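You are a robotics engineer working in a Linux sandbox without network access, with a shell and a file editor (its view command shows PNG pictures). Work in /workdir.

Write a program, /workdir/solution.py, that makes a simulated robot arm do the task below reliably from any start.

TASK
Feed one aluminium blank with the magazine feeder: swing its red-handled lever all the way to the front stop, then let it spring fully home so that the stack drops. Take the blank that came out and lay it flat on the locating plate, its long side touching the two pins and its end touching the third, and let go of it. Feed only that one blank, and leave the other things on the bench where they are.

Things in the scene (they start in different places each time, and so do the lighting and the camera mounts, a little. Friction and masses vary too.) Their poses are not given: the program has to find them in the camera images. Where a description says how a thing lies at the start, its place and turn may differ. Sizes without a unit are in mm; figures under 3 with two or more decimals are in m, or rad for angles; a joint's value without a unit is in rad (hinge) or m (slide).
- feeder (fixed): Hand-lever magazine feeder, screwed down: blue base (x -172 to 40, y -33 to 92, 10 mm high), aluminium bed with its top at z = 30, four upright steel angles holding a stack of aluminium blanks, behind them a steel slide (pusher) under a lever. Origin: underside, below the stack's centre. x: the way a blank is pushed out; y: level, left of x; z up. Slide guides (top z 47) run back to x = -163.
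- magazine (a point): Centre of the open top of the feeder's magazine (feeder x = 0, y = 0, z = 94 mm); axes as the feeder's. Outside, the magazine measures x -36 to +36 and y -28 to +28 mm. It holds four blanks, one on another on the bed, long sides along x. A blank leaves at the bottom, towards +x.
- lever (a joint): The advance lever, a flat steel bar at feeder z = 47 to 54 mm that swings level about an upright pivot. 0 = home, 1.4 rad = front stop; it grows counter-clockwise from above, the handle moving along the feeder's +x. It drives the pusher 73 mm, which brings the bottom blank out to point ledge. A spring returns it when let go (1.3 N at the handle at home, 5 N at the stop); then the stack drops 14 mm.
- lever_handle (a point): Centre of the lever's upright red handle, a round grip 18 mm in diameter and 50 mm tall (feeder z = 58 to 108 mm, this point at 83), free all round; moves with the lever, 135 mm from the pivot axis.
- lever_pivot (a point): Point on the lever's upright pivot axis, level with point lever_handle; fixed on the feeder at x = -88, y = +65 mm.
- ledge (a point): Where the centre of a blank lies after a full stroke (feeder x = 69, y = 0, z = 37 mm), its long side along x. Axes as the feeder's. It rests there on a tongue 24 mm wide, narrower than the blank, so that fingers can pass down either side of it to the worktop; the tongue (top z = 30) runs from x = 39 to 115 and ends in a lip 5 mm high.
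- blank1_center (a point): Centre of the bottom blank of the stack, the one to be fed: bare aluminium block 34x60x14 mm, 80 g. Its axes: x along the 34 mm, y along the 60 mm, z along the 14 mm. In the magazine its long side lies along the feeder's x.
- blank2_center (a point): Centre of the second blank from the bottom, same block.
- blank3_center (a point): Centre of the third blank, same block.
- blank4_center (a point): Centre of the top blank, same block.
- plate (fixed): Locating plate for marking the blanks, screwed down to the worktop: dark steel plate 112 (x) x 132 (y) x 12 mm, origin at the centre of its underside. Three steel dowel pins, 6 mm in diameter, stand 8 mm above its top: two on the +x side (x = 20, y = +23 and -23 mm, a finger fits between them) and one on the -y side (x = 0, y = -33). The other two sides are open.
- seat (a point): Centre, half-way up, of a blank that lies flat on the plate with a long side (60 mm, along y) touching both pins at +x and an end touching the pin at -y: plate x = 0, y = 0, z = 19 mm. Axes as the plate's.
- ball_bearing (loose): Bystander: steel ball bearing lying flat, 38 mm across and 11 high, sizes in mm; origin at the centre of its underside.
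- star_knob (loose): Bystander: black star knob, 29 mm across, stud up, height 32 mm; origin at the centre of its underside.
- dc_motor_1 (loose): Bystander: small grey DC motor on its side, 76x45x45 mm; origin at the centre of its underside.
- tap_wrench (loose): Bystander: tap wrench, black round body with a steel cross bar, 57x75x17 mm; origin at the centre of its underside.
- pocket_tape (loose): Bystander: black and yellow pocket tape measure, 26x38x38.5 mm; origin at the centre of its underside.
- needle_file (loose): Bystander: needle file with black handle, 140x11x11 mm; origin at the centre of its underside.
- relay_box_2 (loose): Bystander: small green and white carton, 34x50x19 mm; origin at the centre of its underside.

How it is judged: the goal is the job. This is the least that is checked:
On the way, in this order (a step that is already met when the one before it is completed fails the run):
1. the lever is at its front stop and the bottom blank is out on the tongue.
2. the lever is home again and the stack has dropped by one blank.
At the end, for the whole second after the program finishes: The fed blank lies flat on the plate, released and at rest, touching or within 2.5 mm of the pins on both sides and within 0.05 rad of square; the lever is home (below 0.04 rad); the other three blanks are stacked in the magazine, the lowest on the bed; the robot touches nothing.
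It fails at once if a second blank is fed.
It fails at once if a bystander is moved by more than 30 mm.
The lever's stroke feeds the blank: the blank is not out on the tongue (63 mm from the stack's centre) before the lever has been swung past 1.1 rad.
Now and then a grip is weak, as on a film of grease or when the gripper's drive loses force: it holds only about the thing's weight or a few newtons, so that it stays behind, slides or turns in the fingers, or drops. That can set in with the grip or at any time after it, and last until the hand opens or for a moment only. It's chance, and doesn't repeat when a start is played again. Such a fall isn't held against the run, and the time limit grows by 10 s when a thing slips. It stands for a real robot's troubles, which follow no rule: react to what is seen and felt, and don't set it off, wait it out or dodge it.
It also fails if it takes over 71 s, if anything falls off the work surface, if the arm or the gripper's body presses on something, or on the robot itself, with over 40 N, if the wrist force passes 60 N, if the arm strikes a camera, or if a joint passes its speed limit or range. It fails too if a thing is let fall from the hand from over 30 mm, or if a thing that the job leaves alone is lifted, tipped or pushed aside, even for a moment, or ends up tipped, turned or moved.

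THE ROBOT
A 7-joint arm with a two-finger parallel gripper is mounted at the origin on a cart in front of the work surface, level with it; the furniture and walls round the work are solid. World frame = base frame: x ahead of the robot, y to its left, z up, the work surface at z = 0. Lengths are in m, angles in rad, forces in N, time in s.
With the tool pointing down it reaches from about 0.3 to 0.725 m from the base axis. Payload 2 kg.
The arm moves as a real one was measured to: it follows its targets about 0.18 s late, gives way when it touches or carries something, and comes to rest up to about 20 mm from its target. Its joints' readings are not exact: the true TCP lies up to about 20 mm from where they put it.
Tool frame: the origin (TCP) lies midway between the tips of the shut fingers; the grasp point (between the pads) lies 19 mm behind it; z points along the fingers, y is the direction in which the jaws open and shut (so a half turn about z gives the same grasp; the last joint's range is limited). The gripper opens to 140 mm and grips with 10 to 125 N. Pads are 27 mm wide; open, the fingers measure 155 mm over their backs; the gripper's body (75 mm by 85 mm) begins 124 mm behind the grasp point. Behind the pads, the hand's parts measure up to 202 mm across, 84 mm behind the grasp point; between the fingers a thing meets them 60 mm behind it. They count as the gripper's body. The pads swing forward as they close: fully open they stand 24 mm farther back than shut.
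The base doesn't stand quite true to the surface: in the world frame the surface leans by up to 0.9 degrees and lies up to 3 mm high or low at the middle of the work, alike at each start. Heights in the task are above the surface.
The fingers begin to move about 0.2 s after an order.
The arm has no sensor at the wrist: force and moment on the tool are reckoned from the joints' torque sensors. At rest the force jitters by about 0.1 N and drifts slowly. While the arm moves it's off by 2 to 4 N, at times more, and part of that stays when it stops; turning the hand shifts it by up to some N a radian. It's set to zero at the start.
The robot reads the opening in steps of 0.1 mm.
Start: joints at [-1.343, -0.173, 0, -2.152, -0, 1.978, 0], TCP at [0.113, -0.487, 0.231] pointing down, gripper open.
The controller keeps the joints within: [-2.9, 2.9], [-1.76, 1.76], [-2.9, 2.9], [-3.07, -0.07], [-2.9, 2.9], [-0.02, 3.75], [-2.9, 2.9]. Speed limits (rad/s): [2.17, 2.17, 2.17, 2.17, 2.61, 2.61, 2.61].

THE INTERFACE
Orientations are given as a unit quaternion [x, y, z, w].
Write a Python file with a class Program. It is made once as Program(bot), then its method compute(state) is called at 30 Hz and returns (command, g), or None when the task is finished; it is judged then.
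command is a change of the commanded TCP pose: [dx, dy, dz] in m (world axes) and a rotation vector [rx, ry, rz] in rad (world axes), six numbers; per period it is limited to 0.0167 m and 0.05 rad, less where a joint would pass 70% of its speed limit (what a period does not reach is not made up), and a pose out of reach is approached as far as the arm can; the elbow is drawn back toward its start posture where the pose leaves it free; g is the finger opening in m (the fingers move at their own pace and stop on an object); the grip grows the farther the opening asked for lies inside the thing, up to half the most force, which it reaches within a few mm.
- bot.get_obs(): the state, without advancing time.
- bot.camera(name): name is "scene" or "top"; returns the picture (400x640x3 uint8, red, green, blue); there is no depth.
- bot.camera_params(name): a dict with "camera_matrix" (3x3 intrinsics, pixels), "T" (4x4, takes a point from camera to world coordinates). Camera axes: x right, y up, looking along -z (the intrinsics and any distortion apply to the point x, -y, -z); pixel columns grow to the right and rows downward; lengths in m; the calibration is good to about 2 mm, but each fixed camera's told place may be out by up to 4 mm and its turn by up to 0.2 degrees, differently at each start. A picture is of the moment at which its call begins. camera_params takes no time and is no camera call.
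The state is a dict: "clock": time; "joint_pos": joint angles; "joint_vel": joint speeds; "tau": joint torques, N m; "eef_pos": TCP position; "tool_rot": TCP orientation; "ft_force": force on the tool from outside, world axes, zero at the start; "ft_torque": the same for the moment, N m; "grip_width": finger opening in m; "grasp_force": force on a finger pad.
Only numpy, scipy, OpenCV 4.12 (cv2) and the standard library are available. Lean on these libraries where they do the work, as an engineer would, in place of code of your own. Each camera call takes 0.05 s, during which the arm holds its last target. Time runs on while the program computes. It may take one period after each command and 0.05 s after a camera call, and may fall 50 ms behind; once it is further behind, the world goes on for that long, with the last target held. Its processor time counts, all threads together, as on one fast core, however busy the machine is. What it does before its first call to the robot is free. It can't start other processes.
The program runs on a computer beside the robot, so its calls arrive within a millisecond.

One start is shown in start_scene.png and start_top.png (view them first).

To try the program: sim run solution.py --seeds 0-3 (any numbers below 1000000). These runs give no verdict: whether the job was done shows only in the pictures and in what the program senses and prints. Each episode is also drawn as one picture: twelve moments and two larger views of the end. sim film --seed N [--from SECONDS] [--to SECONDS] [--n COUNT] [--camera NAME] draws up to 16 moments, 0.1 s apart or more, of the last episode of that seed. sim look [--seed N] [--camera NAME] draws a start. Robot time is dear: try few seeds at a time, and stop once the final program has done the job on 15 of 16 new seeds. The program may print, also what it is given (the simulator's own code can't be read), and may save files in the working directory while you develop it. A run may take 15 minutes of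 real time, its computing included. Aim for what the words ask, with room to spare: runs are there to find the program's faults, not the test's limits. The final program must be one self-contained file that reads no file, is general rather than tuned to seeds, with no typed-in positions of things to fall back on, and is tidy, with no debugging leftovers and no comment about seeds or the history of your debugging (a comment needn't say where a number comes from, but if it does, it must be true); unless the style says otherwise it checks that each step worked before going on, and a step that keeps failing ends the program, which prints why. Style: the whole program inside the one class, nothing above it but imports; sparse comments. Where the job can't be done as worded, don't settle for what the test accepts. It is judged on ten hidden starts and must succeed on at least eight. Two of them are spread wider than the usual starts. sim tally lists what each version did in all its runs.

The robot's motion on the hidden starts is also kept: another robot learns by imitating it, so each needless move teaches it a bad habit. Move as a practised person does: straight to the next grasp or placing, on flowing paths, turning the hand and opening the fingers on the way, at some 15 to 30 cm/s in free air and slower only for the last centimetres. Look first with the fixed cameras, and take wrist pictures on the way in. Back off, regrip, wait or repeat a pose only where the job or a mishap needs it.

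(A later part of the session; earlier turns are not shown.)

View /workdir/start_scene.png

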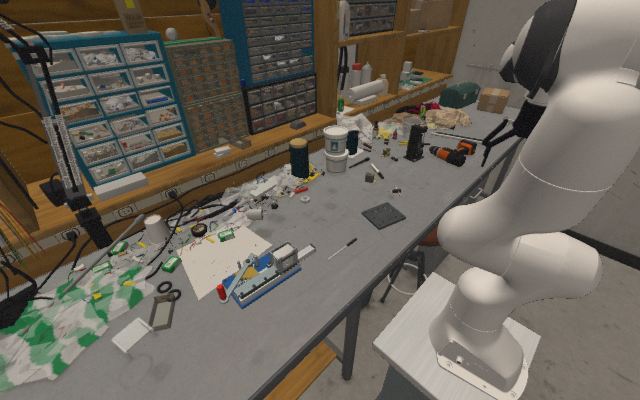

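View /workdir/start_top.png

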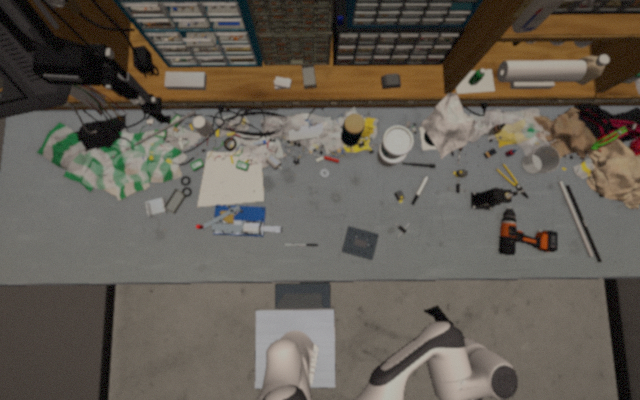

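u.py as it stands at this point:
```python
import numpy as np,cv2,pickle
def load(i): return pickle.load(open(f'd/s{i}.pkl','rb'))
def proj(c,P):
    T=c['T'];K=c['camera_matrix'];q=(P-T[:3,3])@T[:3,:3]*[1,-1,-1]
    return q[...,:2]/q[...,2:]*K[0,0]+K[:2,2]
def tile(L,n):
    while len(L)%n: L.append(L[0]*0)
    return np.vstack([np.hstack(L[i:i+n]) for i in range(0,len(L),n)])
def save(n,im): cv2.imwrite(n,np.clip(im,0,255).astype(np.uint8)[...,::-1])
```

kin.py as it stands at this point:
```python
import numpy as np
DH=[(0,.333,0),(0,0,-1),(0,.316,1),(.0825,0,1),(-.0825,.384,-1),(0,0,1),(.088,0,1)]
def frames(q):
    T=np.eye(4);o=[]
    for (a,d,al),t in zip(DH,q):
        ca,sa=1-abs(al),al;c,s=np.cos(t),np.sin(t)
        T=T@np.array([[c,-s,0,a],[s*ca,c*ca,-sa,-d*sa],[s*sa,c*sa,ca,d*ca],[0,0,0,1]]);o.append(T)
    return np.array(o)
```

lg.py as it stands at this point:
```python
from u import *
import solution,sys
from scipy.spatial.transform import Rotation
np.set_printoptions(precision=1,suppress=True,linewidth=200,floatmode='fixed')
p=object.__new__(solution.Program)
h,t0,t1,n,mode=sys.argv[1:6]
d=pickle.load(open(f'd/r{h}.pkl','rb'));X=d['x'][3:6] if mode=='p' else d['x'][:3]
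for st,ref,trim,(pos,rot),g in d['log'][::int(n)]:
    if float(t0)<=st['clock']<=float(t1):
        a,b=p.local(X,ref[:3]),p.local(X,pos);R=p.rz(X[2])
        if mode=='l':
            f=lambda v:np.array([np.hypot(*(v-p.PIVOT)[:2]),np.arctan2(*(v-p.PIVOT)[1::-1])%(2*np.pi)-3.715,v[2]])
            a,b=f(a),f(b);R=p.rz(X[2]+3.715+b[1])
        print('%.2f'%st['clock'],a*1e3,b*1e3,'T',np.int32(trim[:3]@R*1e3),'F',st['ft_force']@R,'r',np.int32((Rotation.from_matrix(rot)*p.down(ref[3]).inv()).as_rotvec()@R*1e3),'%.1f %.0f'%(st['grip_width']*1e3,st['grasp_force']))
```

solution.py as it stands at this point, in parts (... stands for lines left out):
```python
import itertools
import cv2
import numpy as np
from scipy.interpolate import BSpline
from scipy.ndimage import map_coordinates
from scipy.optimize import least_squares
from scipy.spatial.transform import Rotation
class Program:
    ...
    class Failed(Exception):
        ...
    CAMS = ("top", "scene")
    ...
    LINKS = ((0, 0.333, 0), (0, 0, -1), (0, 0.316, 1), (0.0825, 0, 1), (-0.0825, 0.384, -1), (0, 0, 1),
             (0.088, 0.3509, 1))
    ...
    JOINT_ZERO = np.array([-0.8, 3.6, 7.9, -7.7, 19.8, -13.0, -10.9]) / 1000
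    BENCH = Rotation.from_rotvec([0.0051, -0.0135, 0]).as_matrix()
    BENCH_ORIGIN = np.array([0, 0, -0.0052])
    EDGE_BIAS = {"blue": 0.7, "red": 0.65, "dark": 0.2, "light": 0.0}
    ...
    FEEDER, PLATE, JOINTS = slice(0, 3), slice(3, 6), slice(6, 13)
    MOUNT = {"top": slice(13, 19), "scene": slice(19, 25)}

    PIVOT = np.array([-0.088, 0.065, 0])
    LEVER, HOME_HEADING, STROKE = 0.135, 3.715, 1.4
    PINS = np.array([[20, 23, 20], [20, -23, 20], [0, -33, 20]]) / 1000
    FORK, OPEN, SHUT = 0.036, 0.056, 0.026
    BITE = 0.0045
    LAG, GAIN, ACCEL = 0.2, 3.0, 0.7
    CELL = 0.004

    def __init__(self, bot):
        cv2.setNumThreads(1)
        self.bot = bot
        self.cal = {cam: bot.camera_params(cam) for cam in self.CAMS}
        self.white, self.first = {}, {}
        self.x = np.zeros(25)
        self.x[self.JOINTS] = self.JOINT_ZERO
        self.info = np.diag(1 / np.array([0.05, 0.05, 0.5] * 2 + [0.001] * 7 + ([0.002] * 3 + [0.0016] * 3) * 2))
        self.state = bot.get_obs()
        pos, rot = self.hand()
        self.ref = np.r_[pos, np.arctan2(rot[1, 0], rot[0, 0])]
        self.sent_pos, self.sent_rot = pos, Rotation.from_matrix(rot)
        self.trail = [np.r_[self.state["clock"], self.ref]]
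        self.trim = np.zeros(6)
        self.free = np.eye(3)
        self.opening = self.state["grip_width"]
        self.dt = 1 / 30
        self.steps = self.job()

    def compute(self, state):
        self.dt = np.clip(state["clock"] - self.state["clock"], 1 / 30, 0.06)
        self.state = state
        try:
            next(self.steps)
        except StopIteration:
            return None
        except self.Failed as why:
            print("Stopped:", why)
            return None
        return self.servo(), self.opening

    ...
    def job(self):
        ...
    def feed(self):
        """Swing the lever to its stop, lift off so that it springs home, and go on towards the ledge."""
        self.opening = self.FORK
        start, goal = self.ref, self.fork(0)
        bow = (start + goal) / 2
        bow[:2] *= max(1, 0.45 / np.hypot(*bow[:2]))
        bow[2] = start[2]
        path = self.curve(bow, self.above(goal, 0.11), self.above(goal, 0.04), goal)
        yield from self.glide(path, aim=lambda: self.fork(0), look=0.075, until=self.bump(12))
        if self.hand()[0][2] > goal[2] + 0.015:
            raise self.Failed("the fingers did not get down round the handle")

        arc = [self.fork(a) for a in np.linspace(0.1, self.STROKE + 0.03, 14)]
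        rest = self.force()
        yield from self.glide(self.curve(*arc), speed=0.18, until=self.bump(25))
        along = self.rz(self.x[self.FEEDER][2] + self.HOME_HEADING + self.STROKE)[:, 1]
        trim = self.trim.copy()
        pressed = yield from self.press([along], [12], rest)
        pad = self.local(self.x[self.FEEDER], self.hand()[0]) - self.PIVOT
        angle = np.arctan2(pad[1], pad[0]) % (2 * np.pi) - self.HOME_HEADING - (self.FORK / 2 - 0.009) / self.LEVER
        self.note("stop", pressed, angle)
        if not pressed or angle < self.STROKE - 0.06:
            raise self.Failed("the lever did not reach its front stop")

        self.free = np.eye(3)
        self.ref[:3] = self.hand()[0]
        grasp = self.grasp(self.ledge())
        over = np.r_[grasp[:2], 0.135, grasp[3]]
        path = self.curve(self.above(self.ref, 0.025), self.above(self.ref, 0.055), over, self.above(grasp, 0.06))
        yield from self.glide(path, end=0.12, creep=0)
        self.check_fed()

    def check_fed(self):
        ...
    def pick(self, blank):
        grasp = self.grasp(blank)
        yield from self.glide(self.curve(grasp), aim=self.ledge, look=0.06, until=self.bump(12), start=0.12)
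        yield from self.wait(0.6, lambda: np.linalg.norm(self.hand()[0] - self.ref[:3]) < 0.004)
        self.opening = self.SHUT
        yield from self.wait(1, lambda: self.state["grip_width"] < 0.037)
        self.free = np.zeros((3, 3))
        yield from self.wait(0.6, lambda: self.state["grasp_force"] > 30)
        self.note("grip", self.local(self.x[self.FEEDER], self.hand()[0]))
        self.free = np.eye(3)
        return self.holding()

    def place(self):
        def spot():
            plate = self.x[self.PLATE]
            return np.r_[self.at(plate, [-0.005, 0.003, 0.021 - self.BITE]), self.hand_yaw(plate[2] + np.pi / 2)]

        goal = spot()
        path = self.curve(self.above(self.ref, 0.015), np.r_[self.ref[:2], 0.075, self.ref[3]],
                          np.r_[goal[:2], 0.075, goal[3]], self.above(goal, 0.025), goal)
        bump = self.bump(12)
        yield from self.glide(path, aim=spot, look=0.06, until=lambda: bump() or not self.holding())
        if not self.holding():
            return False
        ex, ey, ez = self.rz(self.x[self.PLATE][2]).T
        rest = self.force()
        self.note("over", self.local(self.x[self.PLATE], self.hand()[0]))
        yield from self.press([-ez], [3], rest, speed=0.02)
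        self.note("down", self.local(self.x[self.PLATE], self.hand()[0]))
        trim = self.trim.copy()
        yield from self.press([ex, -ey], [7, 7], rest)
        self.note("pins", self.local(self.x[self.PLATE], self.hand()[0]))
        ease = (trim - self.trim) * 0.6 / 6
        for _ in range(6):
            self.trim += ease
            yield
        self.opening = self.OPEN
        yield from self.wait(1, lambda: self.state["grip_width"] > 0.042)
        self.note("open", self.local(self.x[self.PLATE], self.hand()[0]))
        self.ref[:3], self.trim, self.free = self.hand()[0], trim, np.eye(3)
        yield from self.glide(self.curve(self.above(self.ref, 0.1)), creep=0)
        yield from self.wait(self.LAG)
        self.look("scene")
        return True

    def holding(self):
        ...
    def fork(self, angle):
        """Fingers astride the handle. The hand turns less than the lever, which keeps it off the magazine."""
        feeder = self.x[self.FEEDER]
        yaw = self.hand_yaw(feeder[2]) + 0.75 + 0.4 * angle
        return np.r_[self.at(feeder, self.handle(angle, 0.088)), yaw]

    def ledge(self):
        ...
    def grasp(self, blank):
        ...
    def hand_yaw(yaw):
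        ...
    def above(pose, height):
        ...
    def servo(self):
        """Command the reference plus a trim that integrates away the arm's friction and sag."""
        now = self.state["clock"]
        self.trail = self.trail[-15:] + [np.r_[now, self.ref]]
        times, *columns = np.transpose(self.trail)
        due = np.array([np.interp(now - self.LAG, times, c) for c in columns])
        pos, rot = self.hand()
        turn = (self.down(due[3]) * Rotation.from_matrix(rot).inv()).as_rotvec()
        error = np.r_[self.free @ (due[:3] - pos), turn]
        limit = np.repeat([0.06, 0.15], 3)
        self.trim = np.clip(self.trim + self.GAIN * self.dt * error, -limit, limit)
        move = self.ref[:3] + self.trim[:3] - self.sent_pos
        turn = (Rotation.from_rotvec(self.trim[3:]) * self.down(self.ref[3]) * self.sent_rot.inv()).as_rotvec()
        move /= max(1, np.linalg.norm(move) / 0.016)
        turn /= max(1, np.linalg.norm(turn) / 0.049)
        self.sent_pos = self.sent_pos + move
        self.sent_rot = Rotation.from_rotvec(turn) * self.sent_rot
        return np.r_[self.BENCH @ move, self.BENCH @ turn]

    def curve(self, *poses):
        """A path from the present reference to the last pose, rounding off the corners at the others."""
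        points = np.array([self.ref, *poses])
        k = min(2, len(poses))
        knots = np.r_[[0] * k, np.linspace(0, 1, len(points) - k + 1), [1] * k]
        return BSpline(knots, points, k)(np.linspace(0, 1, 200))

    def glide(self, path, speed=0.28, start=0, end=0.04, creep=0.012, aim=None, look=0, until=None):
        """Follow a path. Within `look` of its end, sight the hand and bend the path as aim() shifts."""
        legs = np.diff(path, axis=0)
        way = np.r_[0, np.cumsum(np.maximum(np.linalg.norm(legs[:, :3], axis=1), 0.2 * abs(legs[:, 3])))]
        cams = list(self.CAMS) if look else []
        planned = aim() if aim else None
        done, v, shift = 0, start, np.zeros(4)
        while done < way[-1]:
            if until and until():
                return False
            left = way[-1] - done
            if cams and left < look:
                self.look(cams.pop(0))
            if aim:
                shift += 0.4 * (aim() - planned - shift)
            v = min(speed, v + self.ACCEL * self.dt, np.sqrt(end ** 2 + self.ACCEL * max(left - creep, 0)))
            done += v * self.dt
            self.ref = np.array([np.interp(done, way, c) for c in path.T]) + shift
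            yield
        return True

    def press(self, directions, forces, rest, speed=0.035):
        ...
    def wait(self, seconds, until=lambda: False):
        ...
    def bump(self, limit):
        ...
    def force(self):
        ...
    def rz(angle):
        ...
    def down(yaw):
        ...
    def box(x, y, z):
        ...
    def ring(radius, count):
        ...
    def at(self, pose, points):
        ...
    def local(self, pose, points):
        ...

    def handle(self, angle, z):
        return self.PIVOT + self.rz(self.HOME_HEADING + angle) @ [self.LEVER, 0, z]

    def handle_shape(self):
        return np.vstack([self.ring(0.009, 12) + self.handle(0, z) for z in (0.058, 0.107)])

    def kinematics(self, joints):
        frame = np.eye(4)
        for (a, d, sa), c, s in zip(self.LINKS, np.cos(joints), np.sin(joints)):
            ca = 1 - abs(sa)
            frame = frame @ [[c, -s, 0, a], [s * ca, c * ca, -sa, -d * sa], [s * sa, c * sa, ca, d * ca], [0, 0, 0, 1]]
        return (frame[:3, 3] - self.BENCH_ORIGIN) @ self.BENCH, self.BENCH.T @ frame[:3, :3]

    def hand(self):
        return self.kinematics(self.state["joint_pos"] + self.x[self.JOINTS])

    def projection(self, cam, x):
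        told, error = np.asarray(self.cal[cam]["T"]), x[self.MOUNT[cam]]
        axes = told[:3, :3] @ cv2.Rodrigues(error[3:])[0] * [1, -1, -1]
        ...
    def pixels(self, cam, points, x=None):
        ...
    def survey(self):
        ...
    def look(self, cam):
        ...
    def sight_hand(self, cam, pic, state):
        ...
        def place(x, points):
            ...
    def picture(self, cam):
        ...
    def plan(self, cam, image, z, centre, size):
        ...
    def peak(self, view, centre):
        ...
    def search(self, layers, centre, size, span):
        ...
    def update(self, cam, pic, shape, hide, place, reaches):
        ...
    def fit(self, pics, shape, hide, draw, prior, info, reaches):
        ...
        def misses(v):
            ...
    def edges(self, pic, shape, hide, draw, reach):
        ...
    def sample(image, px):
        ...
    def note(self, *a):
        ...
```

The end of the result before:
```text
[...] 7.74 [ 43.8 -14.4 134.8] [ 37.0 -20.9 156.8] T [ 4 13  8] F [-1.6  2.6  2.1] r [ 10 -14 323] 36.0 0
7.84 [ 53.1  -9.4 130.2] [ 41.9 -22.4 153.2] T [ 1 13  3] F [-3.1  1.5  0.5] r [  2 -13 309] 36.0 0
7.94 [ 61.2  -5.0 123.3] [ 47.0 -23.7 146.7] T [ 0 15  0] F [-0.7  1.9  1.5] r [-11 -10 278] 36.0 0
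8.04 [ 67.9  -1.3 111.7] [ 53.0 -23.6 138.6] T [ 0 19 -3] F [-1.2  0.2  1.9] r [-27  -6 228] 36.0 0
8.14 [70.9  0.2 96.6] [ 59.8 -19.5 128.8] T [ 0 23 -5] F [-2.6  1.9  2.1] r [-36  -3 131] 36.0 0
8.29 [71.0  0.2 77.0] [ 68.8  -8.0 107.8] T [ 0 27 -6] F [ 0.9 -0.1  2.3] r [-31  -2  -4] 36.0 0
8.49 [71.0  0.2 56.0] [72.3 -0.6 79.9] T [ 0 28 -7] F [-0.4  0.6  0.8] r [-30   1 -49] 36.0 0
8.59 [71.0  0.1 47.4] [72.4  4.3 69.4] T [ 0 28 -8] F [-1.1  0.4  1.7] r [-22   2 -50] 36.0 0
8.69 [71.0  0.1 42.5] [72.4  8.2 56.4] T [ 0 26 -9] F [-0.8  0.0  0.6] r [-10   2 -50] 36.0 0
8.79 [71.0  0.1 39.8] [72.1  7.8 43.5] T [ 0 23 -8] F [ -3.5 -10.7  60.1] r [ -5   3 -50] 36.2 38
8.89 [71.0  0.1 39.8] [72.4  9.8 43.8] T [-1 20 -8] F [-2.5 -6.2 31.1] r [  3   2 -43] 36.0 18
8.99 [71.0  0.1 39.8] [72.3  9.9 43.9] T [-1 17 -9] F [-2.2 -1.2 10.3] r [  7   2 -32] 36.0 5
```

```bash
cd /workdir; cp d/r8ccf31.pkl d/i0.pkl; cp d/r699124.pkl d/i1.pkl; cat > idn.py <<'E'
from u import *
from kin import *
import solution,glob
from scipy.spatial.transform import Rotation as Ro
from scipy.signal import savgol_filter as sg
from scipy.optimize import least_squares
np.set_printoptions(precision=3,suppress=True,linewidth=200)
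p=object.__new__(solution.Program)
def jac(q):
    T=frames(q);t=T[-1,:3,3]+T[-1,:3,2]*.3509;z=T[:,:3,2]
    return np.c_[np.cross(z,t-T[:,:3,3]),z].T,t,T[-1,:3,:3]
D=[]
for f in sorted(glob.glob('d/e*.pkl')+glob.glob('d/i*.pkl')):
    d=pickle.load(open(f,'rb'));L=d['log'];t=np.array([l[0]['clock'] for l in L]);q=np.array([l[0]['joint_pos'] for l in L]);F=np.array([np.r_[l[0]['ft_force'],l[0]['grasp_force']] for l in L])
    if f[2]=='e':P=np.array([l[1] for l in L]);R=[p.down(l[2]) for l in L]
    else:
        P=np.array([p.BENCH@(l[1][:3]+l[2][:3]-L[0][3][0]) for l in L])+L[0][0]['eef_pos'];B=Ro.from_matrix(p.BENCH)
        R=[B*Ro.from_rotvec(l[2][3:])*p.down(l[1][3])*Ro.from_matrix(L[0][3][1]).inv()*B.inv()*Ro.from_quat(L[0][0]['tool_rot']) for l in L]
    qc=[]
    for i in range(len(t)):
        x=q[min(i+6,len(t)-1)].copy()
        for _ in range(3):
            J,a,b=jac(x);x+=np.linalg.pinv(J)@np.r_[P[i]-a,(R[i]*Ro.from_matrix(b).inv()).as_rotvec()]
        qc.append(x)
    T=np.arange(t[1],t[-1],1/30);I=lambda a:np.array([np.interp(T,t,c) for c in np.array(a).T]).T
    q=I(q);D.append((f,q,I(qc),I(F),np.array([jac(x)[0] for x in q])))
pickle.dump(D,open('d/D.bin','wb'))
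print('q3 range',[(d[1][:,2].min().round(2),d[1][:,2].max().round(2)) for d in D])
im=np.full((1400,1800,3),255,np.uint8)
f,q,qc,F,J=D[1]
for j in range(7):
    v=sg(q[:,j],5,2,deriv=1,delta=1/30);e=np.r_[qc[:1,j].repeat(5),qc[:-5,j]]-q[:,j]
    for y,c in((v*100,(0,0,255)),(e*2000,(255,0,0)),(0*e,(0,0,0))):cv2.polylines(im,[np.int32(np.c_[np.arange(len(y))*2,100+200*j-y])],False,c)
save('a.png',im)
def dahl(q,w):
    z=[0]
    for dq in np.diff(q):z.append(z[-1]+(np.sign(dq)-z[-1])*(1-np.exp(-abs(dq)/w)))
    return np.array(z)
for j in range(7):
  best=[]
  for dl in(0,1,2,3):
   for w in(.0003,.001,.003,.01):
    A=[];b=[]
    for f,q,qc,F,J in D:
        ok=np.convolve(F[:,3]>.3,np.ones(15),'same')==0;ok[:10]=0
        A.append(np.c_[sg(q[:,j],5,2,deriv=1,delta=1/30),sg(q[:,j],7,2,deriv=2,delta=1/30),dahl(sg(q[:,j],5,2),w),np.ones(len(q))][ok]);b.append((np.roll(qc[:,j],dl)-q[:,j])[ok])
    A=np.vstack(A);b=np.concatenate(b);x=np.linalg.lstsq(A,b)[0];best.append(((A@x-b).std()*1e3,dl,w,x*1e3))
  print(j,min(best,key=lambda a:a[0]))
E
python3 idn.py
```

View /workdir/a.png

```text
q3 range [(np.float64(-0.26), np.float64(0.52)), (np.float64(-0.2), np.float64(0.59)), (np.float64(-0.14), np.float64(0.51)), (np.float64(-0.44), np.float64(0.65)), (np.float64(-0.51), np.float64(0.73))]
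0 (np.float64(5.18685633867775), 3, 0.0003, array([112.412,   6.941,   0.67 ,  -1.112]))
1 (np.float64(9.414718381470355), 3, 0.0003, array([192.03 ,  19.129,  14.397,  -6.493]))
2 (np.float64(4.463154962793041), 3, 0.01, array([126.011,   4.825,  -0.961,   0.85 ]))
3 (np.float64(8.723145545409501), 3, 0.0003, array([203.982,  12.689,  15.314,  -0.84 ]))
4 (np.float64(8.094609544212814), 3, 0.0003, array([142.331,   4.39 ,   8.448,   5.585]))
5 (np.float64(11.578903695970968), 3, 0.0003, array([122.84 ,  11.319,  22.54 ,  -4.596]))
6 (np.float64(8.742702696377965), 3, 0.0003, array([124.934,   5.854,  14.839,  -3.258]))
```

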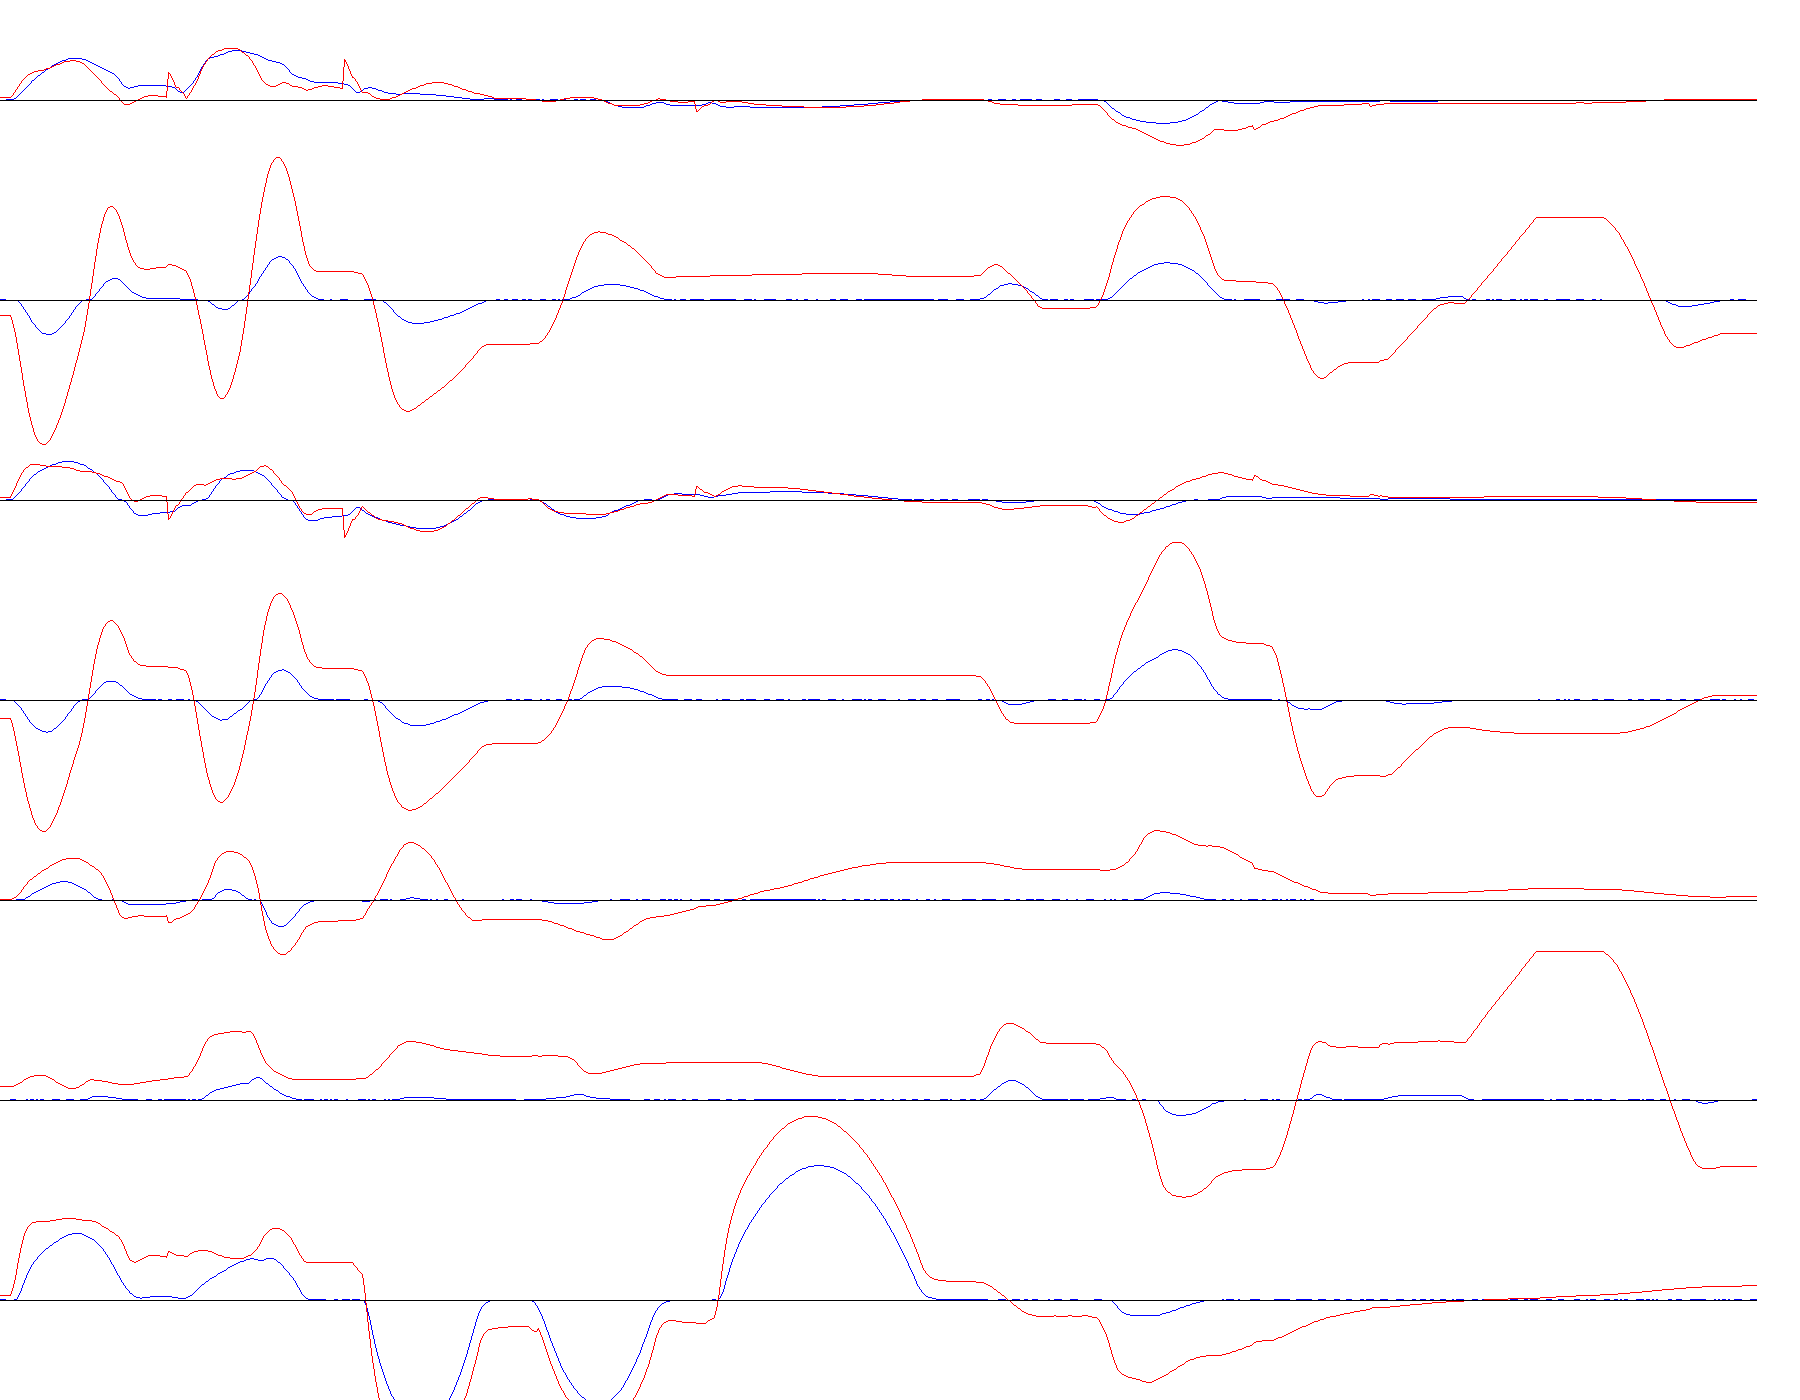

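```bash
cd /workdir; sed -i '/^im=np.full/,/^save/d; /^for j in range(7):/,$d' idn.py; cat >> idn.py <<'E'
W=np.diag([1,1,1,.25,.25,.25])
for dl in(0,1,2,3,4):
    A=[];b=[]
    for f,q,qc,F,J in D:
        v=sg(q,5,2,deriv=1,delta=1/30,axis=0);a=sg(q,7,2,deriv=2,delta=1/30,axis=0)
        z=np.tanh(v/.02)
        tau=-np.einsum('nij,ni->nj',J[:,:3],F[:,:3])*(F[:,3:]>.3)
        ok=(np.linalg.norm(np.einsum('nij,nj->ni',J[:,:3],v),axis=1)>.012)|((F[:,3]>4)&(F[:,3]<10));ok&=np.convolve(F[:,3]>12,np.ones(15),'same')==0;ok[:10]=0
        WJ=W@J
        A.append(np.concatenate([WJ*x[:,None] for x in(v,a,z,tau)],2)[ok].reshape(-1,28));b.append(np.einsum('nij,nj->ni',WJ,np.roll(qc,dl,0)-q)[ok].ravel())
    A=np.vstack(A);b=np.concatenate(b);x=np.linalg.lstsq(np.r_[A,np.eye(28)*.01],np.r_[b,np.zeros(28)])[0];print(dl,(A@x-b).reshape(-1,6).std(0)*1e3);print(x.reshape(4,7)*1e3)
E
python3 idn.py
```

```text
q3 range [(np.float64(-0.26), np.float64(0.52)), (np.float64(-0.2), np.float64(0.59)), (np.float64(-0.14), np.float64(0.51)), (np.float64(-0.44), np.float64(0.65)), (np.float64(-0.51), np.float64(0.73))]
0 [4.65  3.346 4.568 2.444 3.484 1.979]
[[219.224 262.235 195.038 259.82  184.826 267.656 218.528]
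 [ 23.929  31.14   21.905  26.504  14.027  23.072  18.214]
 [ -0.387   4.585   2.348   5.751  12.422  14.128  14.184]
 [  7.854   6.222  -2.986  -6.223  11.465  19.041  -0.   ]]
1 [4.349 2.822 4.121 2.401 3.339 1.797]
[[187.087 236.003 162.747 233.499 155.819 237.75  187.325]
 [ 18.519  25.845  16.415  20.995  10.312  18.216  12.386]
 [ -0.333   4.515   2.71    5.507  12.302  14.487  13.982]
 [  7.275   6.249  -2.576  -6.185  11.649  19.094  -0.   ]]
2 [4.15  2.512 3.793 2.384 3.225 1.739]
[[154.403 208.577 130.343 205.884 126.079 207.269 155.445]
 [ 13.632  20.88   11.618  15.865   7.062  13.745   7.202]
 [ -0.253   4.43    3.013   5.276  12.16   14.758  13.859]
 [  6.798   6.265  -2.238  -6.15   11.654  19.128   0.   ]]
3 [4.051 2.38  3.575 2.388 3.138 1.749]
[[121.295 180.07   97.822 177.078  95.856 176.378 122.951]
 [  9.356  16.35    7.618  11.223   4.323   9.737   2.753]
 [ -0.158   4.317   3.253   5.055  11.967  14.915  13.815]
 [  6.597   6.274  -2.126  -6.127  11.578  19.138   0.   ]]
4 [4.02  2.359 3.45  2.407 3.074 1.774]
[[ 87.848 150.606  65.316 147.245  65.289 145.15   89.885]
 [  5.806  12.346   4.512   7.172   2.162   6.243  -0.834]
 [ -0.05    4.175   3.42    4.828  11.706  14.967  13.883]
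 [  6.528   6.274  -2.114  -6.105  11.381  19.118   0.   ]]
```

```bash
cd /workdir; cat > ed.py <<'E'
s=open('solution.py').read()
def rep(a,b):
    global s
    assert s.count(a)==1,(s.count(a),a)
    s=s.replace(a,b)
def between(a,b,t):
    global s
    i=s.index(a);j=s.index(b,i);s=s[:i]+t+s[j:]
def done(): open('solution.py','w').write(s)
E
python3 - <<'E'
from ed import *
rep('''    LAG, GAIN, ACCEL = 0.2, 3.0, 0.7
''','''    DELAY, ACCEL = 0.1, 0.7
    # How far each joint trails its target: per unit of speed, per unit of acceleration, and by friction.
    DRAG = np.array([[115, 180, 110, 180, 100, 170, 120], [9, 16, 8, 12, 4, 10, 3], [2, 8, 3, 8, 12, 18, 14]]) / 1000
''')
rep('''        self.trail = [''','''        self.eased, self.rate = self.ref.copy(), np.zeros(4)
        self.trail = [''')
rep("1 / 30, 0.06)","1 / 30, 0.085)")
between('''        """Command the reference plus''','''        move /= max''','''        """Command the smoothed reference, with the arm's drag fed forward and a PI trim along the free axes."""
        before = self.rate.copy()
        for _ in range(8):
            self.rate += (18 ** 2 * (self.ref - self.eased) - 2 * 18 * self.rate) * self.dt / 8
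            self.eased += self.rate * self.dt / 8
        jacobian = self.jacobian()
        to_joints = np.linalg.pinv(jacobian)[:, [0, 1, 2, 5]]
        speed, accel = to_joints @ self.rate, to_joints @ (self.rate - before) / self.dt
        lead = jacobian @ (self.DRAG * [speed, accel, np.tanh(speed / 0.02)]).sum(0)

        now = self.state["clock"]
        self.trail = self.trail[-9:] + [np.r_[now, self.eased]]
        times, *columns = np.transpose(self.trail)
        due = np.array([np.interp(now - self.DELAY, times, c) for c in columns])
        pos, rot = self.hand()
        error = np.r_[self.free @ (due[:3] - pos), (self.down(due[3]) * Rotation.from_matrix(rot.T)).as_rotvec()]
        limit = np.repeat([0.08, 0.15], 3)
        self.trim = np.clip(self.trim + 3.5 * self.dt * error, -limit, limit)
        lead += self.trim + 0.8 * error

        move = self.eased[:3] + lead[:3] - self.sent_pos
        turn = (Rotation.from_rotvec(lead[3:]) * self.down(self.eased[3]) * self.sent_rot.inv()).as_rotvec()
''')
between('''    def kinematics(''','''    def hand(self)''','''    def frames(self, joints):
        frames = [np.c_[self.BENCH.T, -self.BENCH_ORIGIN @ self.BENCH]]
        for (a, d, sa), c, s in zip(self.LINKS, np.cos(joints), np.sin(joints)):
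            ca = 1 - abs(sa)
            link = [[c, -s, 0, a], [s * ca, c * ca, -sa, -d * sa], [s * sa, c * sa, ca, d * ca], [0, 0, 0, 1]]
            frames.append(frames[-1] @ link)
        return frames[1:]

    def kinematics(self, joints):
        tool = self.frames(joints)[-1]
        return tool[:, 3], tool[:, :3]

    def jacobian(self):
        frames = np.array(self.frames(self.state["joint_pos"]))
        axes, origins = frames[:, :, 2], frames[:, :, 3]
        return np.c_[np.cross(axes, origins[-1] - origins), axes].T

''')
rep("0.2 * abs(legs[:, 3])","0.22 * abs(legs[:, 3])")
rep("0.75 + 0.4 * angle","0.65 + 0.76 * angle")
rep("self.STROKE + 0.03, 14","self.STROKE + 0.08, 14")
rep('''        yield from self.glide(path, end=0.12, creep=0)
        self.check_fed()
''','''        yield from self.glide(path, aim=self.ledge, look=0.08, opening=self.OPEN)
''')
rep("over, self.above(grasp, 0.06))","over, self.above(grasp, 0.07), grasp)")
rep('''        self.free = np.eye(3)
        self.ref[:3] = self.hand()[0]
''','''        self.trim, self.free = trim, np.eye(3)
''')
rep('''        grasp = self.grasp(blank)
        yield from self.glide(self.curve(grasp), aim=self.ledge, look=0.06, until=self.bump(12), start=0.12)
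''','')
rep('''        self.opening = self.SHUT
''','''        self.opening = self.SHUT
        yield
        self.picture("scene")
''')
rep("speed=0.28, start=0, end=0.04, creep=0.012, aim=None, look=0, until=None","speed=0.28, end=0.04, creep=0.012, aim=None, look=0, until=None, opening=None")
rep("0, start, np.zeros(4)","0, 0, np.zeros(4)")
rep('''            if cams and left < look:
''','''            if opening and done > left:
                self.opening = opening
            if cams and left < look + 0.04 * (len(cams) - 1):
''')
rep("look=0.075","look=0.05")
rep("aim=spot, look=0.06","aim=spot, look=0.04")
done()
E
cat solution.py dev_tail.py > dev.py; sim run dev.py --seeds 0-1 | grep -v '0.00 upd'; python3 lg.py 8ccf31 3.5 7.4 3 l; python3 lg.py 8ccf31 7.4 10.5 3 f;python3 lg.py 8ccf31 10.5 14.5 3 p
```

```text
seed 0: ran (15.18 s, 0.27 s of it while the program computed)
  peaks (forces smoothed over 0.04 s; joint_speed as a share of its limit): {'wrist_N': 13.93, 'joint_speed': 0.51}
  printed:
    3.83 upd top 0.833 0.642 [-0.0004 -0.0009 -0.0001 -0.0004 -0.0009 -0.0001] F [-1.7 -0.6  0.9] g 36.0 0
    4.02 upd scene 0.838 0.61 [ 0.0001  0.0005 -0.      0.0001  0.0005  0.0001] F [-1.9  4.   1. ] g 36.0 0
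    7.10 stop True 1.411 F [-12.4  10.3   4.8] g 36.0 6
    8.73 upd top 1.0 0.771 [ 0.0004 -0.0003  0.0004  0.0005 -0.0004  0.0004] F [-0.2  1.7 -1.5] g 56.0 0
    8.88 upd scene 1.0 0.645 [ 0.0002 -0.      0.0003  0.0003  0.      0.0002] F [-0.2  1.2 -1. ] g 56.0 0
    10.52 grip [0.0701 0.0007 0.0352] F [-3.  -1.   5.7] g 30.6 51
    FAIL Traceback (most recent call last):
      File "/workdir/dev.py", line 505, in all
        try: yield from s.job()
             ^^^^^^^^^^^^^^^^^^
      File "/workdir/dev.py", line 82, in job
        blank = yield from self.find_blank()
                           ^^^^^^^^^^^^^^^
    AttributeError: 'Program' object has no attribute 'find_blank'
    
    END 10.5
    TRUTH top [0. 0. 0.] 0.0
    TRUTH scene [ -3.2   3.  370.7] 0.15
    8ccf31 [ 0.5923  0.1125 -1.6832  0.4159 -0.1244  0.3561] [-0.2 -0.1 -0.1 -0.1 -0.3 -0.1 -0. ]
seed 1: ran (14.63 s, 0.25 s of it while the program computed)
  peaks (forces smoothed over 0.04 s; joint_speed as a share of its limit): {'wrist_N': 10.45, 'joint_speed': 0.47}
  printed:
    3.62 upd top 0.979 0.465 [ 0.0005 -0.0004 -0.0001  0.0005 -0.0004 -0.0001] F [ 2.4  1.2 -0.3] g 36.0 0
    3.80 upd scene 1.0 1.953 [-0.001  -0.001   0.0004 -0.0011 -0.001  -0.0002] F [1.1 6.7 0.7] g 36.0 0
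    6.85 stop True 1.406 F [-4.6 14.5  2.3] g 36.0 5
    8.48 upd top 0.979 0.51 [ 0.0002 -0.0002  0.0002  0.0003 -0.0002  0.0002] F [0.7 2.3 1.1] g 56.0 0
    8.63 upd scene 1.0 0.661 [-0.0002 -0.     -0.0003 -0.0003 -0.0002 -0.0002] F [-0.1  2.5  1.6] g 56.0 0
    10.17 grip [ 0.0707 -0.0013  0.0333] F [-2.4  0.5  2.7] g 30.6 54
    FAIL Traceback (most recent call last):
      File "/workdir/dev.py", line 505, in all
        try: yield from s.job()
             ^^^^^^^^^^^^^^^^^^
      File "/workdir/dev.py", line 82, in job
        blank = yield from self.find_blank()
                           ^^^^^^^^^^^^^^^
    AttributeError: 'Program' object has no attribute 'find_blank'
    
    END 10.2
    TRUTH top [0. 0. 0.] 0.0
    TRUTH scene [ 2.8  3.4 59. ] 0.18
    699124 [ 0.4752  0.1126 -1.3943  0.613  -0.2482 -0.1132] [ 0.1 -0.5  0.1  0.5  0.2  0.7 -0. ]
seed 0 drawn, picture: /workdir/pics/film_19_0.png
seed 1 drawn, picture: /workdir/pics/film_19_1.png
2 run
3.57 [105.0 466.6 194.7] [109.5 963.0 199.3] T [-17  -7  -1] F [ 3.0  0.4 -1.2] r [ -6 -12 -15] 36.0 0
3.67 [115.0 235.9 188.0] [105.3 720.0 197.2] T [-16 -11   0] F [ 2.6  0.8 -0.6] r [ -1 -12 -16] 36.0 0
3.77 [128.4  65.3 177.8] [106.2 468.1 194.0] T [-13 -15   0] F [ 1.1  1.8 -0.0] r [  1  -9 -17] 36.0 0
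3.92 [135.3   2.5 148.3] [120.0 150.7 180.5] T [ -7 -19   0] F [2.6 0.1 0.7] r [  3  -5 -11] 36.0 0
4.02 [135.3   3.1 130.7] [130.5  47.4 164.0] T [ -5 -20   0] F [ 4.4 -0.3  1.0] r [10 -2 -7] 36.0 0
4.17 [135.4   2.4 110.5] [136.7  16.0 133.2] T [ -5 -20   0] F [ 3.0  0.8 -1.4] r [17  4  1] 36.0 0
4.27 [135.5   2.2 102.3] [137.6   7.9 115.6] T [ -5 -21   2] F [ 0.7  0.5 -2.1] r [16  1  2] 36.0 0
4.37 [135.5   2.2  97.6] [134.3  -7.6 103.5] T [ -5 -21   4] F [ 1.3  2.8 -3.9] r [ 9  1 -1] 36.0 0
4.47 [135.5   2.2  93.6] [130.0 -11.5  97.7] T [ -4 -20   6] F [ 0.4  1.5 -2.0] r [ 5  6 -5] 36.0 0
4.57 [135.5   2.1  89.6] [130.2 -15.7  96.2] T [ -1 -19   7] F [ 0.1  1.6 -0.5] r [ 4  9 -6] 36.0 0
4.67 [135.5   6.8  88.0] [135.0 -19.6  94.3] T [ -1 -18   7] F [ 1.4  2.4 -0.9] r [ 2  5 -9] 36.0 0
4.77 [135.3  48.6  88.0] [139.1 -17.2  90.2] T [ -2 -17   7] F [ 1.3  1.8 -1.4] r [  1   3 -40] 36.0 0
4.87 [135.3 132.1  88.0] [140.2 -12.2  89.2] T [ -3 -16   7] F [ 1.1  1.6 -2.0] r [ -3   0 -82] 36.0 0
4.97 [135.4 239.4  88.0] [139.7  23.7  92.8] T [ -6 -14   6] F [ 1.9  1.1 -2.0] r [  -8   -5 -123] 36.0 0
5.07 [135.4 346.7  88.0] [138.4 107.0  95.9] T [ -8 -11   3] F [ 1.5 -1.6 -1.5] r [ -11   -4 -145] 36.0 1
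5.17 [135.4 453.9  88.0] [138.6 197.9  95.4] T [-10  -8   1] F [2.7 0.4 3.1] r [ -16    0 -154] 36.0 2
5.27 [135.4 561.1  88.0] [138.4 294.0  94.3] T [-12  -4  -1] F [ 3.3 -1.9  2.9] r [ -19    4 -157] 36.0 2
5.37 [135.4 668.4  88.0] [138.1 408.6  92.7] T [-14   0  -3] F [ 5.8 -2.9  3.2] r [ -14    4 -157] 36.0 2
5.47 [135.4 775.6  88.0] [137.5 531.7  91.1] T [-15   3  -4] F [ 6.2 -3.1  2.5] r [  -9    0 -157] 36.0 2
5.57 [135.4 882.8  88.0] [136.6 654.1  89.5] T [-15   6  -5] F [ 5.9 -3.0  1.6] r [  -6   -1 -158] 36.0 2
5.67 [135.4 990.1  88.0] [136.1 771.4  88.5] T [-15   8  -5] F [ 4.4 -3.7  2.1] r [  -4    0 -160] 36.0 2
5.77 [ 135.4 1097.3   88.0] [136.3 882.1  88.3] T [-14  10  -5] F [ 7.1 -4.8  1.9] r [  -3    1 -160] 36.0 2
5.87 [ 135.3 1202.9   88.0] [136.8 989.9  88.3] T [-13  12  -5] F [ 5.4 -5.5  2.1] r [  -1    1 -158] 36.0 3
5.97 [ 135.3 1290.4   88.0] [ 137.3 1100.4   88.3] T [-13  14  -5] F [ 7.2 -4.5  2.6] r [  -1    0 -144] 36.0 3
6.07 [ 135.2 1356.1   88.0] [ 138.0 1211.1   88.4] T [-12  15  -5] F [ 7.1 -6.4  1.8] r [  -1   -3 -118] 36.0 3
6.17 [ 135.2 1399.4   88.0] [ 138.3 1305.2   88.2] T [-11  16  -5] F [ 6.3 -5.6  2.0] r [ -1  -4 -87] 36.0 3
6.27 [ 135.2 1424.6   88.0] [ 138.0 1371.0   87.8] T [-11  16  -5] F [ 6.6 -4.7  0.8] r [  0  -3 -58] 36.0 3
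6.37 [ 135.3 1448.5   88.0] [ 138.0 1405.9   87.6] T [-12  16  -5] F [ 5.2 -5.7  2.6] r [  0  -3 -42] 36.0 3
6.47 [ 135.4 1472.3   88.0] [ 137.9 1425.7   87.6] T [-13  16  -5] F [ 6.4 -6.4  3.8] r [  1  -3 -37] 36.0 3
6.57 [ 135.4 1475.9   88.0] [ 138.0 1449.2   87.6] T [-13  18  -5] F [ 6.9 -6.6  3.5] r [  2  -2 -19] 36.0 3
6.67 [ 135.4 1475.9   88.0] [ 138.1 1468.9   87.6] T [-13  22  -5] F [ 5.7 -9.3  3.5] r [ 0 -2 -4] 36.0 4
6.77 [ 135.4 1475.9   88.0] [ 138.0 1468.9   87.5] T [-14  26  -5] F [ 5.7 -9.7  2.7] r [-2 -1  1] 36.0 4
6.87 [ 135.4 1475.9   88.0] [ 138.0 1470.2   87.5] T [-15  29  -5] F [  6.4 -11.2   4.0] r [-2 -1  2] 36.0 4
6.97 [ 135.4 1475.9   88.0] [ 138.0 1471.4   87.5] T [-15  33  -4] F [  7.2 -12.2   4.4] r [-3 -1  0] 36.0 5
7.07 [ 135.4 1475.9   88.0] [ 138.0 1472.8   87.5] T [-16  37  -4] F [  7.8 -13.4   4.4] r [-4 -1 -3] 36.0 5
7.17 [ 135.4 1475.9   92.7] [ 138.0 1474.3   87.5] T [-13  16  -5] F [  8.0 -14.8   5.0] r [-6 -1 -3] 36.0 6
7.27 [ 135.4 1475.9  104.4] [ 137.6 1461.5   87.9] T [-14  17  -5] F [ 5.4 -7.0 -5.4] r [-6  0  0] 36.0 2
7.37 [ 135.4 1475.9  123.0] [ 136.2 1453.9   90.3] T [-15  18  -3] F [ 6.0 -5.6 -7.0] r [-4  2  2] 36.0 2
7.47 [-20.8 -52.5 135.6] [-27.9 -54.3 101.3] T [10 21 -1] F [-2.0 -5.2 -9.5] r [ 4  3 91] 36.0 2
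7.57 [-13.9 -48.6 138.2] [-23.1 -48.5 124.4] T [10 20  0] F [-0.5 -4.2  0.2] r [  9  -2 205] 36.0 0
7.67 [ -6.9 -44.6 139.3] [ -9.9 -42.4 142.8] T [ 8 17 -2] F [ 0.8 -3.5  1.1] r [ 16  -8 251] 36.0 0
7.77 [ -0.0 -40.7 139.8] [  1.9 -41.6 146.3] T [ 3 14 -6] F [ 1.4 -2.9  0.2] r [ 11 -12 253] 36.0 0
7.87 [  6.9 -36.8 139.8] [  6.6 -44.0 139.5] T [-1 13 -7] F [ 1.2 -2.3  0.9] r [ -3 -14 244] 36.0 0
7.97 [ 13.8 -32.9 139.6] [  7.7 -46.7 131.0] T [-4 15 -5] F [ 1.4 -4.7 -1.5] r [-18 -15 243] 36.0 0
8.07 [ 20.7 -29.0 139.1] [  9.9 -44.3 128.5] T [-6 17 -1] F [-0.8 -4.2 -1.9] r [-21 -15 248] 36.0 0
8.17 [ 27.6 -25.1 138.5] [ 14.8 -35.6 133.5] T [-6 19  0] F [-0.2 -4.4 -1.5] r [-11  -9 247] 36.0 0
8.27 [ 34.6 -21.2 137.7] [ 23.1 -25.1 140.3] T [-6 18  1] F [-0.1 -3.6 -0.2] r [  3  -3 245] 36.0 0
8.37 [ 41.5 -17.3 136.6] [ 33.3 -19.2 143.1] T [-8 17  0] F [ 1.1 -1.5  0.1] r [  9  -4 246] 36.0 0
8.47 [ 48.4 -13.4 135.2] [ 40.7 -19.1 140.3] T [-10  15  -1] F [ 0.1 -1.1 -0.3] r [  2  -6 248] 42.0 0
8.57 [ 55.3  -9.4 133.2] [ 44.5 -19.8 134.9] T [-11  16  -1] F [-1.2 -1.8 -0.3] r [ -7  -4 248] 55.9 0
8.67 [ 62.2  -5.5 130.3] [ 48.0 -17.9 130.7] T [-11  17   0] F [-1.2 -2.9 -1.6] r [-13   0 247] 56.0 0
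8.82 [ 70.9  -0.4 114.9] [ 56.9  -8.1 130.2] T [-10  19   1] F [-1.9 -1.5 -1.2] r [ -9   6 209] 56.0 0
8.97 [71.0 -0.1 83.5] [ 66.2   1.3 127.9] T [-9 17 -2] F [ 2.0 -0.3  2.4] r [ 0  8 65] 56.0 0
9.07 [71.0 -0.0 67.7] [ 69.8   1.3 113.8] T [-9 17 -8] F [ 2.5 -0.4  3.0] r [-6  6 12] 56.0 0
9.17 [71.0 -0.0 55.5] [70.3  1.6 85.5] T [ -8  16 -11] F [-0.8  1.2  1.7] r [ -2   6 -14] 56.0 0
9.27 [71.0 -0.0 47.1] [71.9 -1.7 49.9] T [-8 16 -7] F [-0.7 -0.2 -0.7] r [ -5   3 -17] 56.0 0
9.37 [71.0 -0.0 42.3] [72.8 -6.5 27.4] T [-9 18  1] F [-1.1  2.1 -5.5] r [-20   0 -17] 56.0 0
9.47 [71.0 -0.0 38.3] [71.5 -4.9 27.0] T [-9 20 10] F [ 0.7  0.4 -4.9] r [-18   0 -15] 56.0 0
9.57 [71.0 -0.0 34.3] [68.5  5.3 40.3] T [-9 19 13] F [ 0.2  0.1 -0.7] r [  6   6 -14] 56.0 0
9.67 [71.0 -0.0 32.5] [67.0 10.8 50.9] T [-8 16 10] F [2.0 0.1 2.1] r [ 24  10 -12] 56.0 0
9.77 [71.0 -0.0 32.5] [67.6  7.6 49.0] T [-6 13  4] F [1.7 0.3 1.2] r [19  9 -9] 56.0 0
9.87 [71.0 -0.0 32.5] [69.3 -1.2 39.9] T [-6 12  1] F [ 0.2  0.3 -0.2] r [ 1  5 -8] 56.0 0
9.97 [71.0 -0.0 32.5] [70.7 -6.5 32.0] T [-5 14  1] F [2.1 0.7 0.5] r [-12   1  -6] 56.0 0
10.07 [71.0 -0.0 32.5] [71.3 -7.8 29.4] T [-5 17  1] F [ 1.0 -0.7 -0.8] r [-17   0  -5] 56.0 0
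10.17 [71.0 -0.0 32.5] [70.9 -5.3 31.1] T [-5 19  2] F [-0.0  0.5 -0.7] r [-12   0  -3] 56.0 0
10.32 [71.0 -0.0 32.5] [70.0 -0.1 34.6] T [-5 20  2] F [ 1.4  0.8 -0.3] r [-3  1 -2] 56.0 0
10.42 [71.0 -0.0 32.5] [70.0  0.4 34.9] T [-5 20  1] F [ 1.1  0.2 -0.7] r [-2  1 -1] 53.7 0
10.52 [215.9  97.2  33.3] [216.9  97.6  35.2] T [19 -4  0] F [-3.3  0.1  5.6] r [ 1  1 -1] 30.6 51
10.62 [215.6  97.1  40.3] [217.2  97.5  35.7] T [19 -4  0] F [-0.6 -0.6 -1.6] r [0 0 0] 29.9 64
10.72 [213.4  96.0  54.1] [217.3  97.4  36.2] T [18 -4 -1] F [-0.2 -1.0 -1.3] r [ 0  0 -1] 29.9 64
10.82 [206.4  92.5  73.5] [219.5  96.3  41.9] T [17 -4 -1] F [ 0.4 -0.4 -2.1] r [-2 -8  0] 29.9 64
10.92 [192.0  85.4  95.4] [216.5  94.9  55.5] T [15 -4  0] F [ 1.9  1.1 -4.9] r [-1 -6  1] 29.9 64
11.02 [173.2  76.0 114.0] [206.8  91.0  77.9] T [14 -4  0] F [ 2.1  0.3 -3.9] r [ 2  4 -3] 29.9 64
11.12 [152.2  65.6 129.3] [192.6  82.2 103.9] T [13 -4 -2] F [ 0.3 -0.2 -2.1] r [  3   3 -10] 29.9 64
11.22 [129.8  54.6 142.0] [172.8  71.3 123.3] T [12 -3 -5] F [ 0.3  0.1 -1.6] r [  1  -3 -13] 29.9 64
11.32 [106.7  43.1 152.9] [147.6  60.9 133.2] T [12 -1 -7] F [ 0.7 -0.9 -1.7] r [  0  -3 -11] 29.9 64
11.42 [ 83.0  31.4 162.3] [121.4  52.3 138.4] T [14 -1 -7] F [ 0.4 -0.2 -3.1] r [-2  5 -7] 29.9 64
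11.52 [ 59.0  19.5 170.5] [ 99.1  43.9 145.4] T [16 -1 -4] F [ 0.7  0.8 -3.1] r [ 0 11 -6] 29.9 64
11.62 [ 34.8   7.5 177.8] [ 80.2  33.1 156.9] T [17 -2 -2] F [ 0.8  1.4 -1.8] r [ 1  8 -7] 29.9 64
11.72 [ 10.4  -4.7 184.2] [ 60.0  18.7 170.3] T [16 -2 -1] F [ 3.5 -0.4 -1.4] r [ 1  1 -9] 29.9 64
11.82 [-14.2 -16.8 190.0] [ 35.3   3.5 181.3] T [15 -2 -2] F [ 1.7  0.3 -1.5] r [  0  -2 -12] 29.9 64
11.92 [-38.9 -29.1 195.2] [  7.7  -9.0 187.5] T [15  0 -3] F [ 2.6 -0.1 -0.9] r [  1  -3 -14] 29.9 64
12.02 [-63.6 -41.3 199.8] [-18.5 -18.0 190.2] T [16  0 -4] F [-1.3 -2.0 -2.9] r [  3  -3 -14] 29.9 64
12.12 [-88.4 -53.6 204.0] [-41.6 -26.5 192.8] T [17 -1 -3] F [ 1.3  0.8 -1.8] r [  4  -3 -12] 29.9 64
12.22 [-113.3  -66.0  207.8] [-63.1 -37.5 197.4] T [16 -2 -2] F [ 0.6  1.5 -2.5] r [  2  -3 -10] 29.9 64
12.32 [-138.2  -78.3  211.3] [-86.2 -52.1 203.5] T [15 -3 -1] F [ 1.9  2.0 -1.2] r [  0  -5 -10] 29.9 64
12.42 [-163.2  -90.7  214.4] [-111.9  -67.6  208.7] T [13 -4 -2] F [-0.5  0.5 -2.6] r [  0  -7 -12] 29.9 64
12.52 [-188.2 -103.1  217.2] [-139.0  -81.5  212.3] T [13 -3 -2] F [ 1.2 -0.1 -2.3] r [  0  -8 -15] 29.9 64
12.62 [-213.2 -115.4  219.8] [-163.8  -93.7  215.1] T [13 -2 -2] F [-0.3  0.3 -2.0] r [ -1 -11 -16] 29.9 64
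12.72 [-238.2 -127.8  222.1] [-185.7 -105.8  218.3] T [11 -1 -2] F [ 1.2  0.8 -2.3] r [ -9 -16 -15] 29.9 64
12.82 [-263.2 -140.2  224.2] [-208.9 -116.9  221.8] T [ 9 -1 -3] F [ 2.0  0.2 -1.9] r [-12 -16 -13] 29.9 64
12.92 [-286.0 -151.6  225.9] [-234.7 -127.5  224.9] T [ 7 -1 -4] F [-0.2 -0.6 -1.2] r [-11 -15 -11] 29.9 64
13.02 [-305.6 -161.3  227.2] [-261.5 -138.6  225.7] T [ 6 -2 -5] F [ 0.7 -0.7 -2.3] r [ -8 -13 -11] 29.9 64
13.12 [-322.0 -169.4  228.3] [-285.9 -150.1  225.3] T [ 5 -3 -5] F [-0.8  1.1 -1.6] r [ -4 -12 -10] 29.9 64
13.22 [-335.1 -175.9  229.1] [-306.7 -161.0  225.5] T [ 6 -3 -4] F [-0.3 -0.5 -2.8] r [-2 -4 -9] 29.9 64
13.32 [-345.0 -180.8  229.6] [-323.0 -171.0  226.9] T [ 6 -3 -3] F [-2.2 -0.1 -1.3] r [-4  6 -5] 29.9 64
13.42 [-351.5 -184.0  230.0] [-335.3 -179.0  228.9] T [ 6 -2 -3] F [-1.5  2.1 -1.5] r [-5 13 -2] 29.9 64
13.52 [-352.3 -184.4  230.0] [-342.5 -183.6  230.0] T [ 6 -1 -3] F [-0.9  2.0 -1.1] r [-4  6  0] 29.9 64
13.62 [-352.3 -184.4  230.0] [-347.5 -184.9  229.6] T [ 5  0 -3] F [-0.4 -0.4 -1.8] r [ 0 -4 -1] 29.9 64
13.72 [-352.3 -184.4  230.0] [-351.8 -184.3  228.5] T [ 5  0 -3] F [-0.1 -0.3 -3.0] r [ 2 -7 -2] 29.9 64
```

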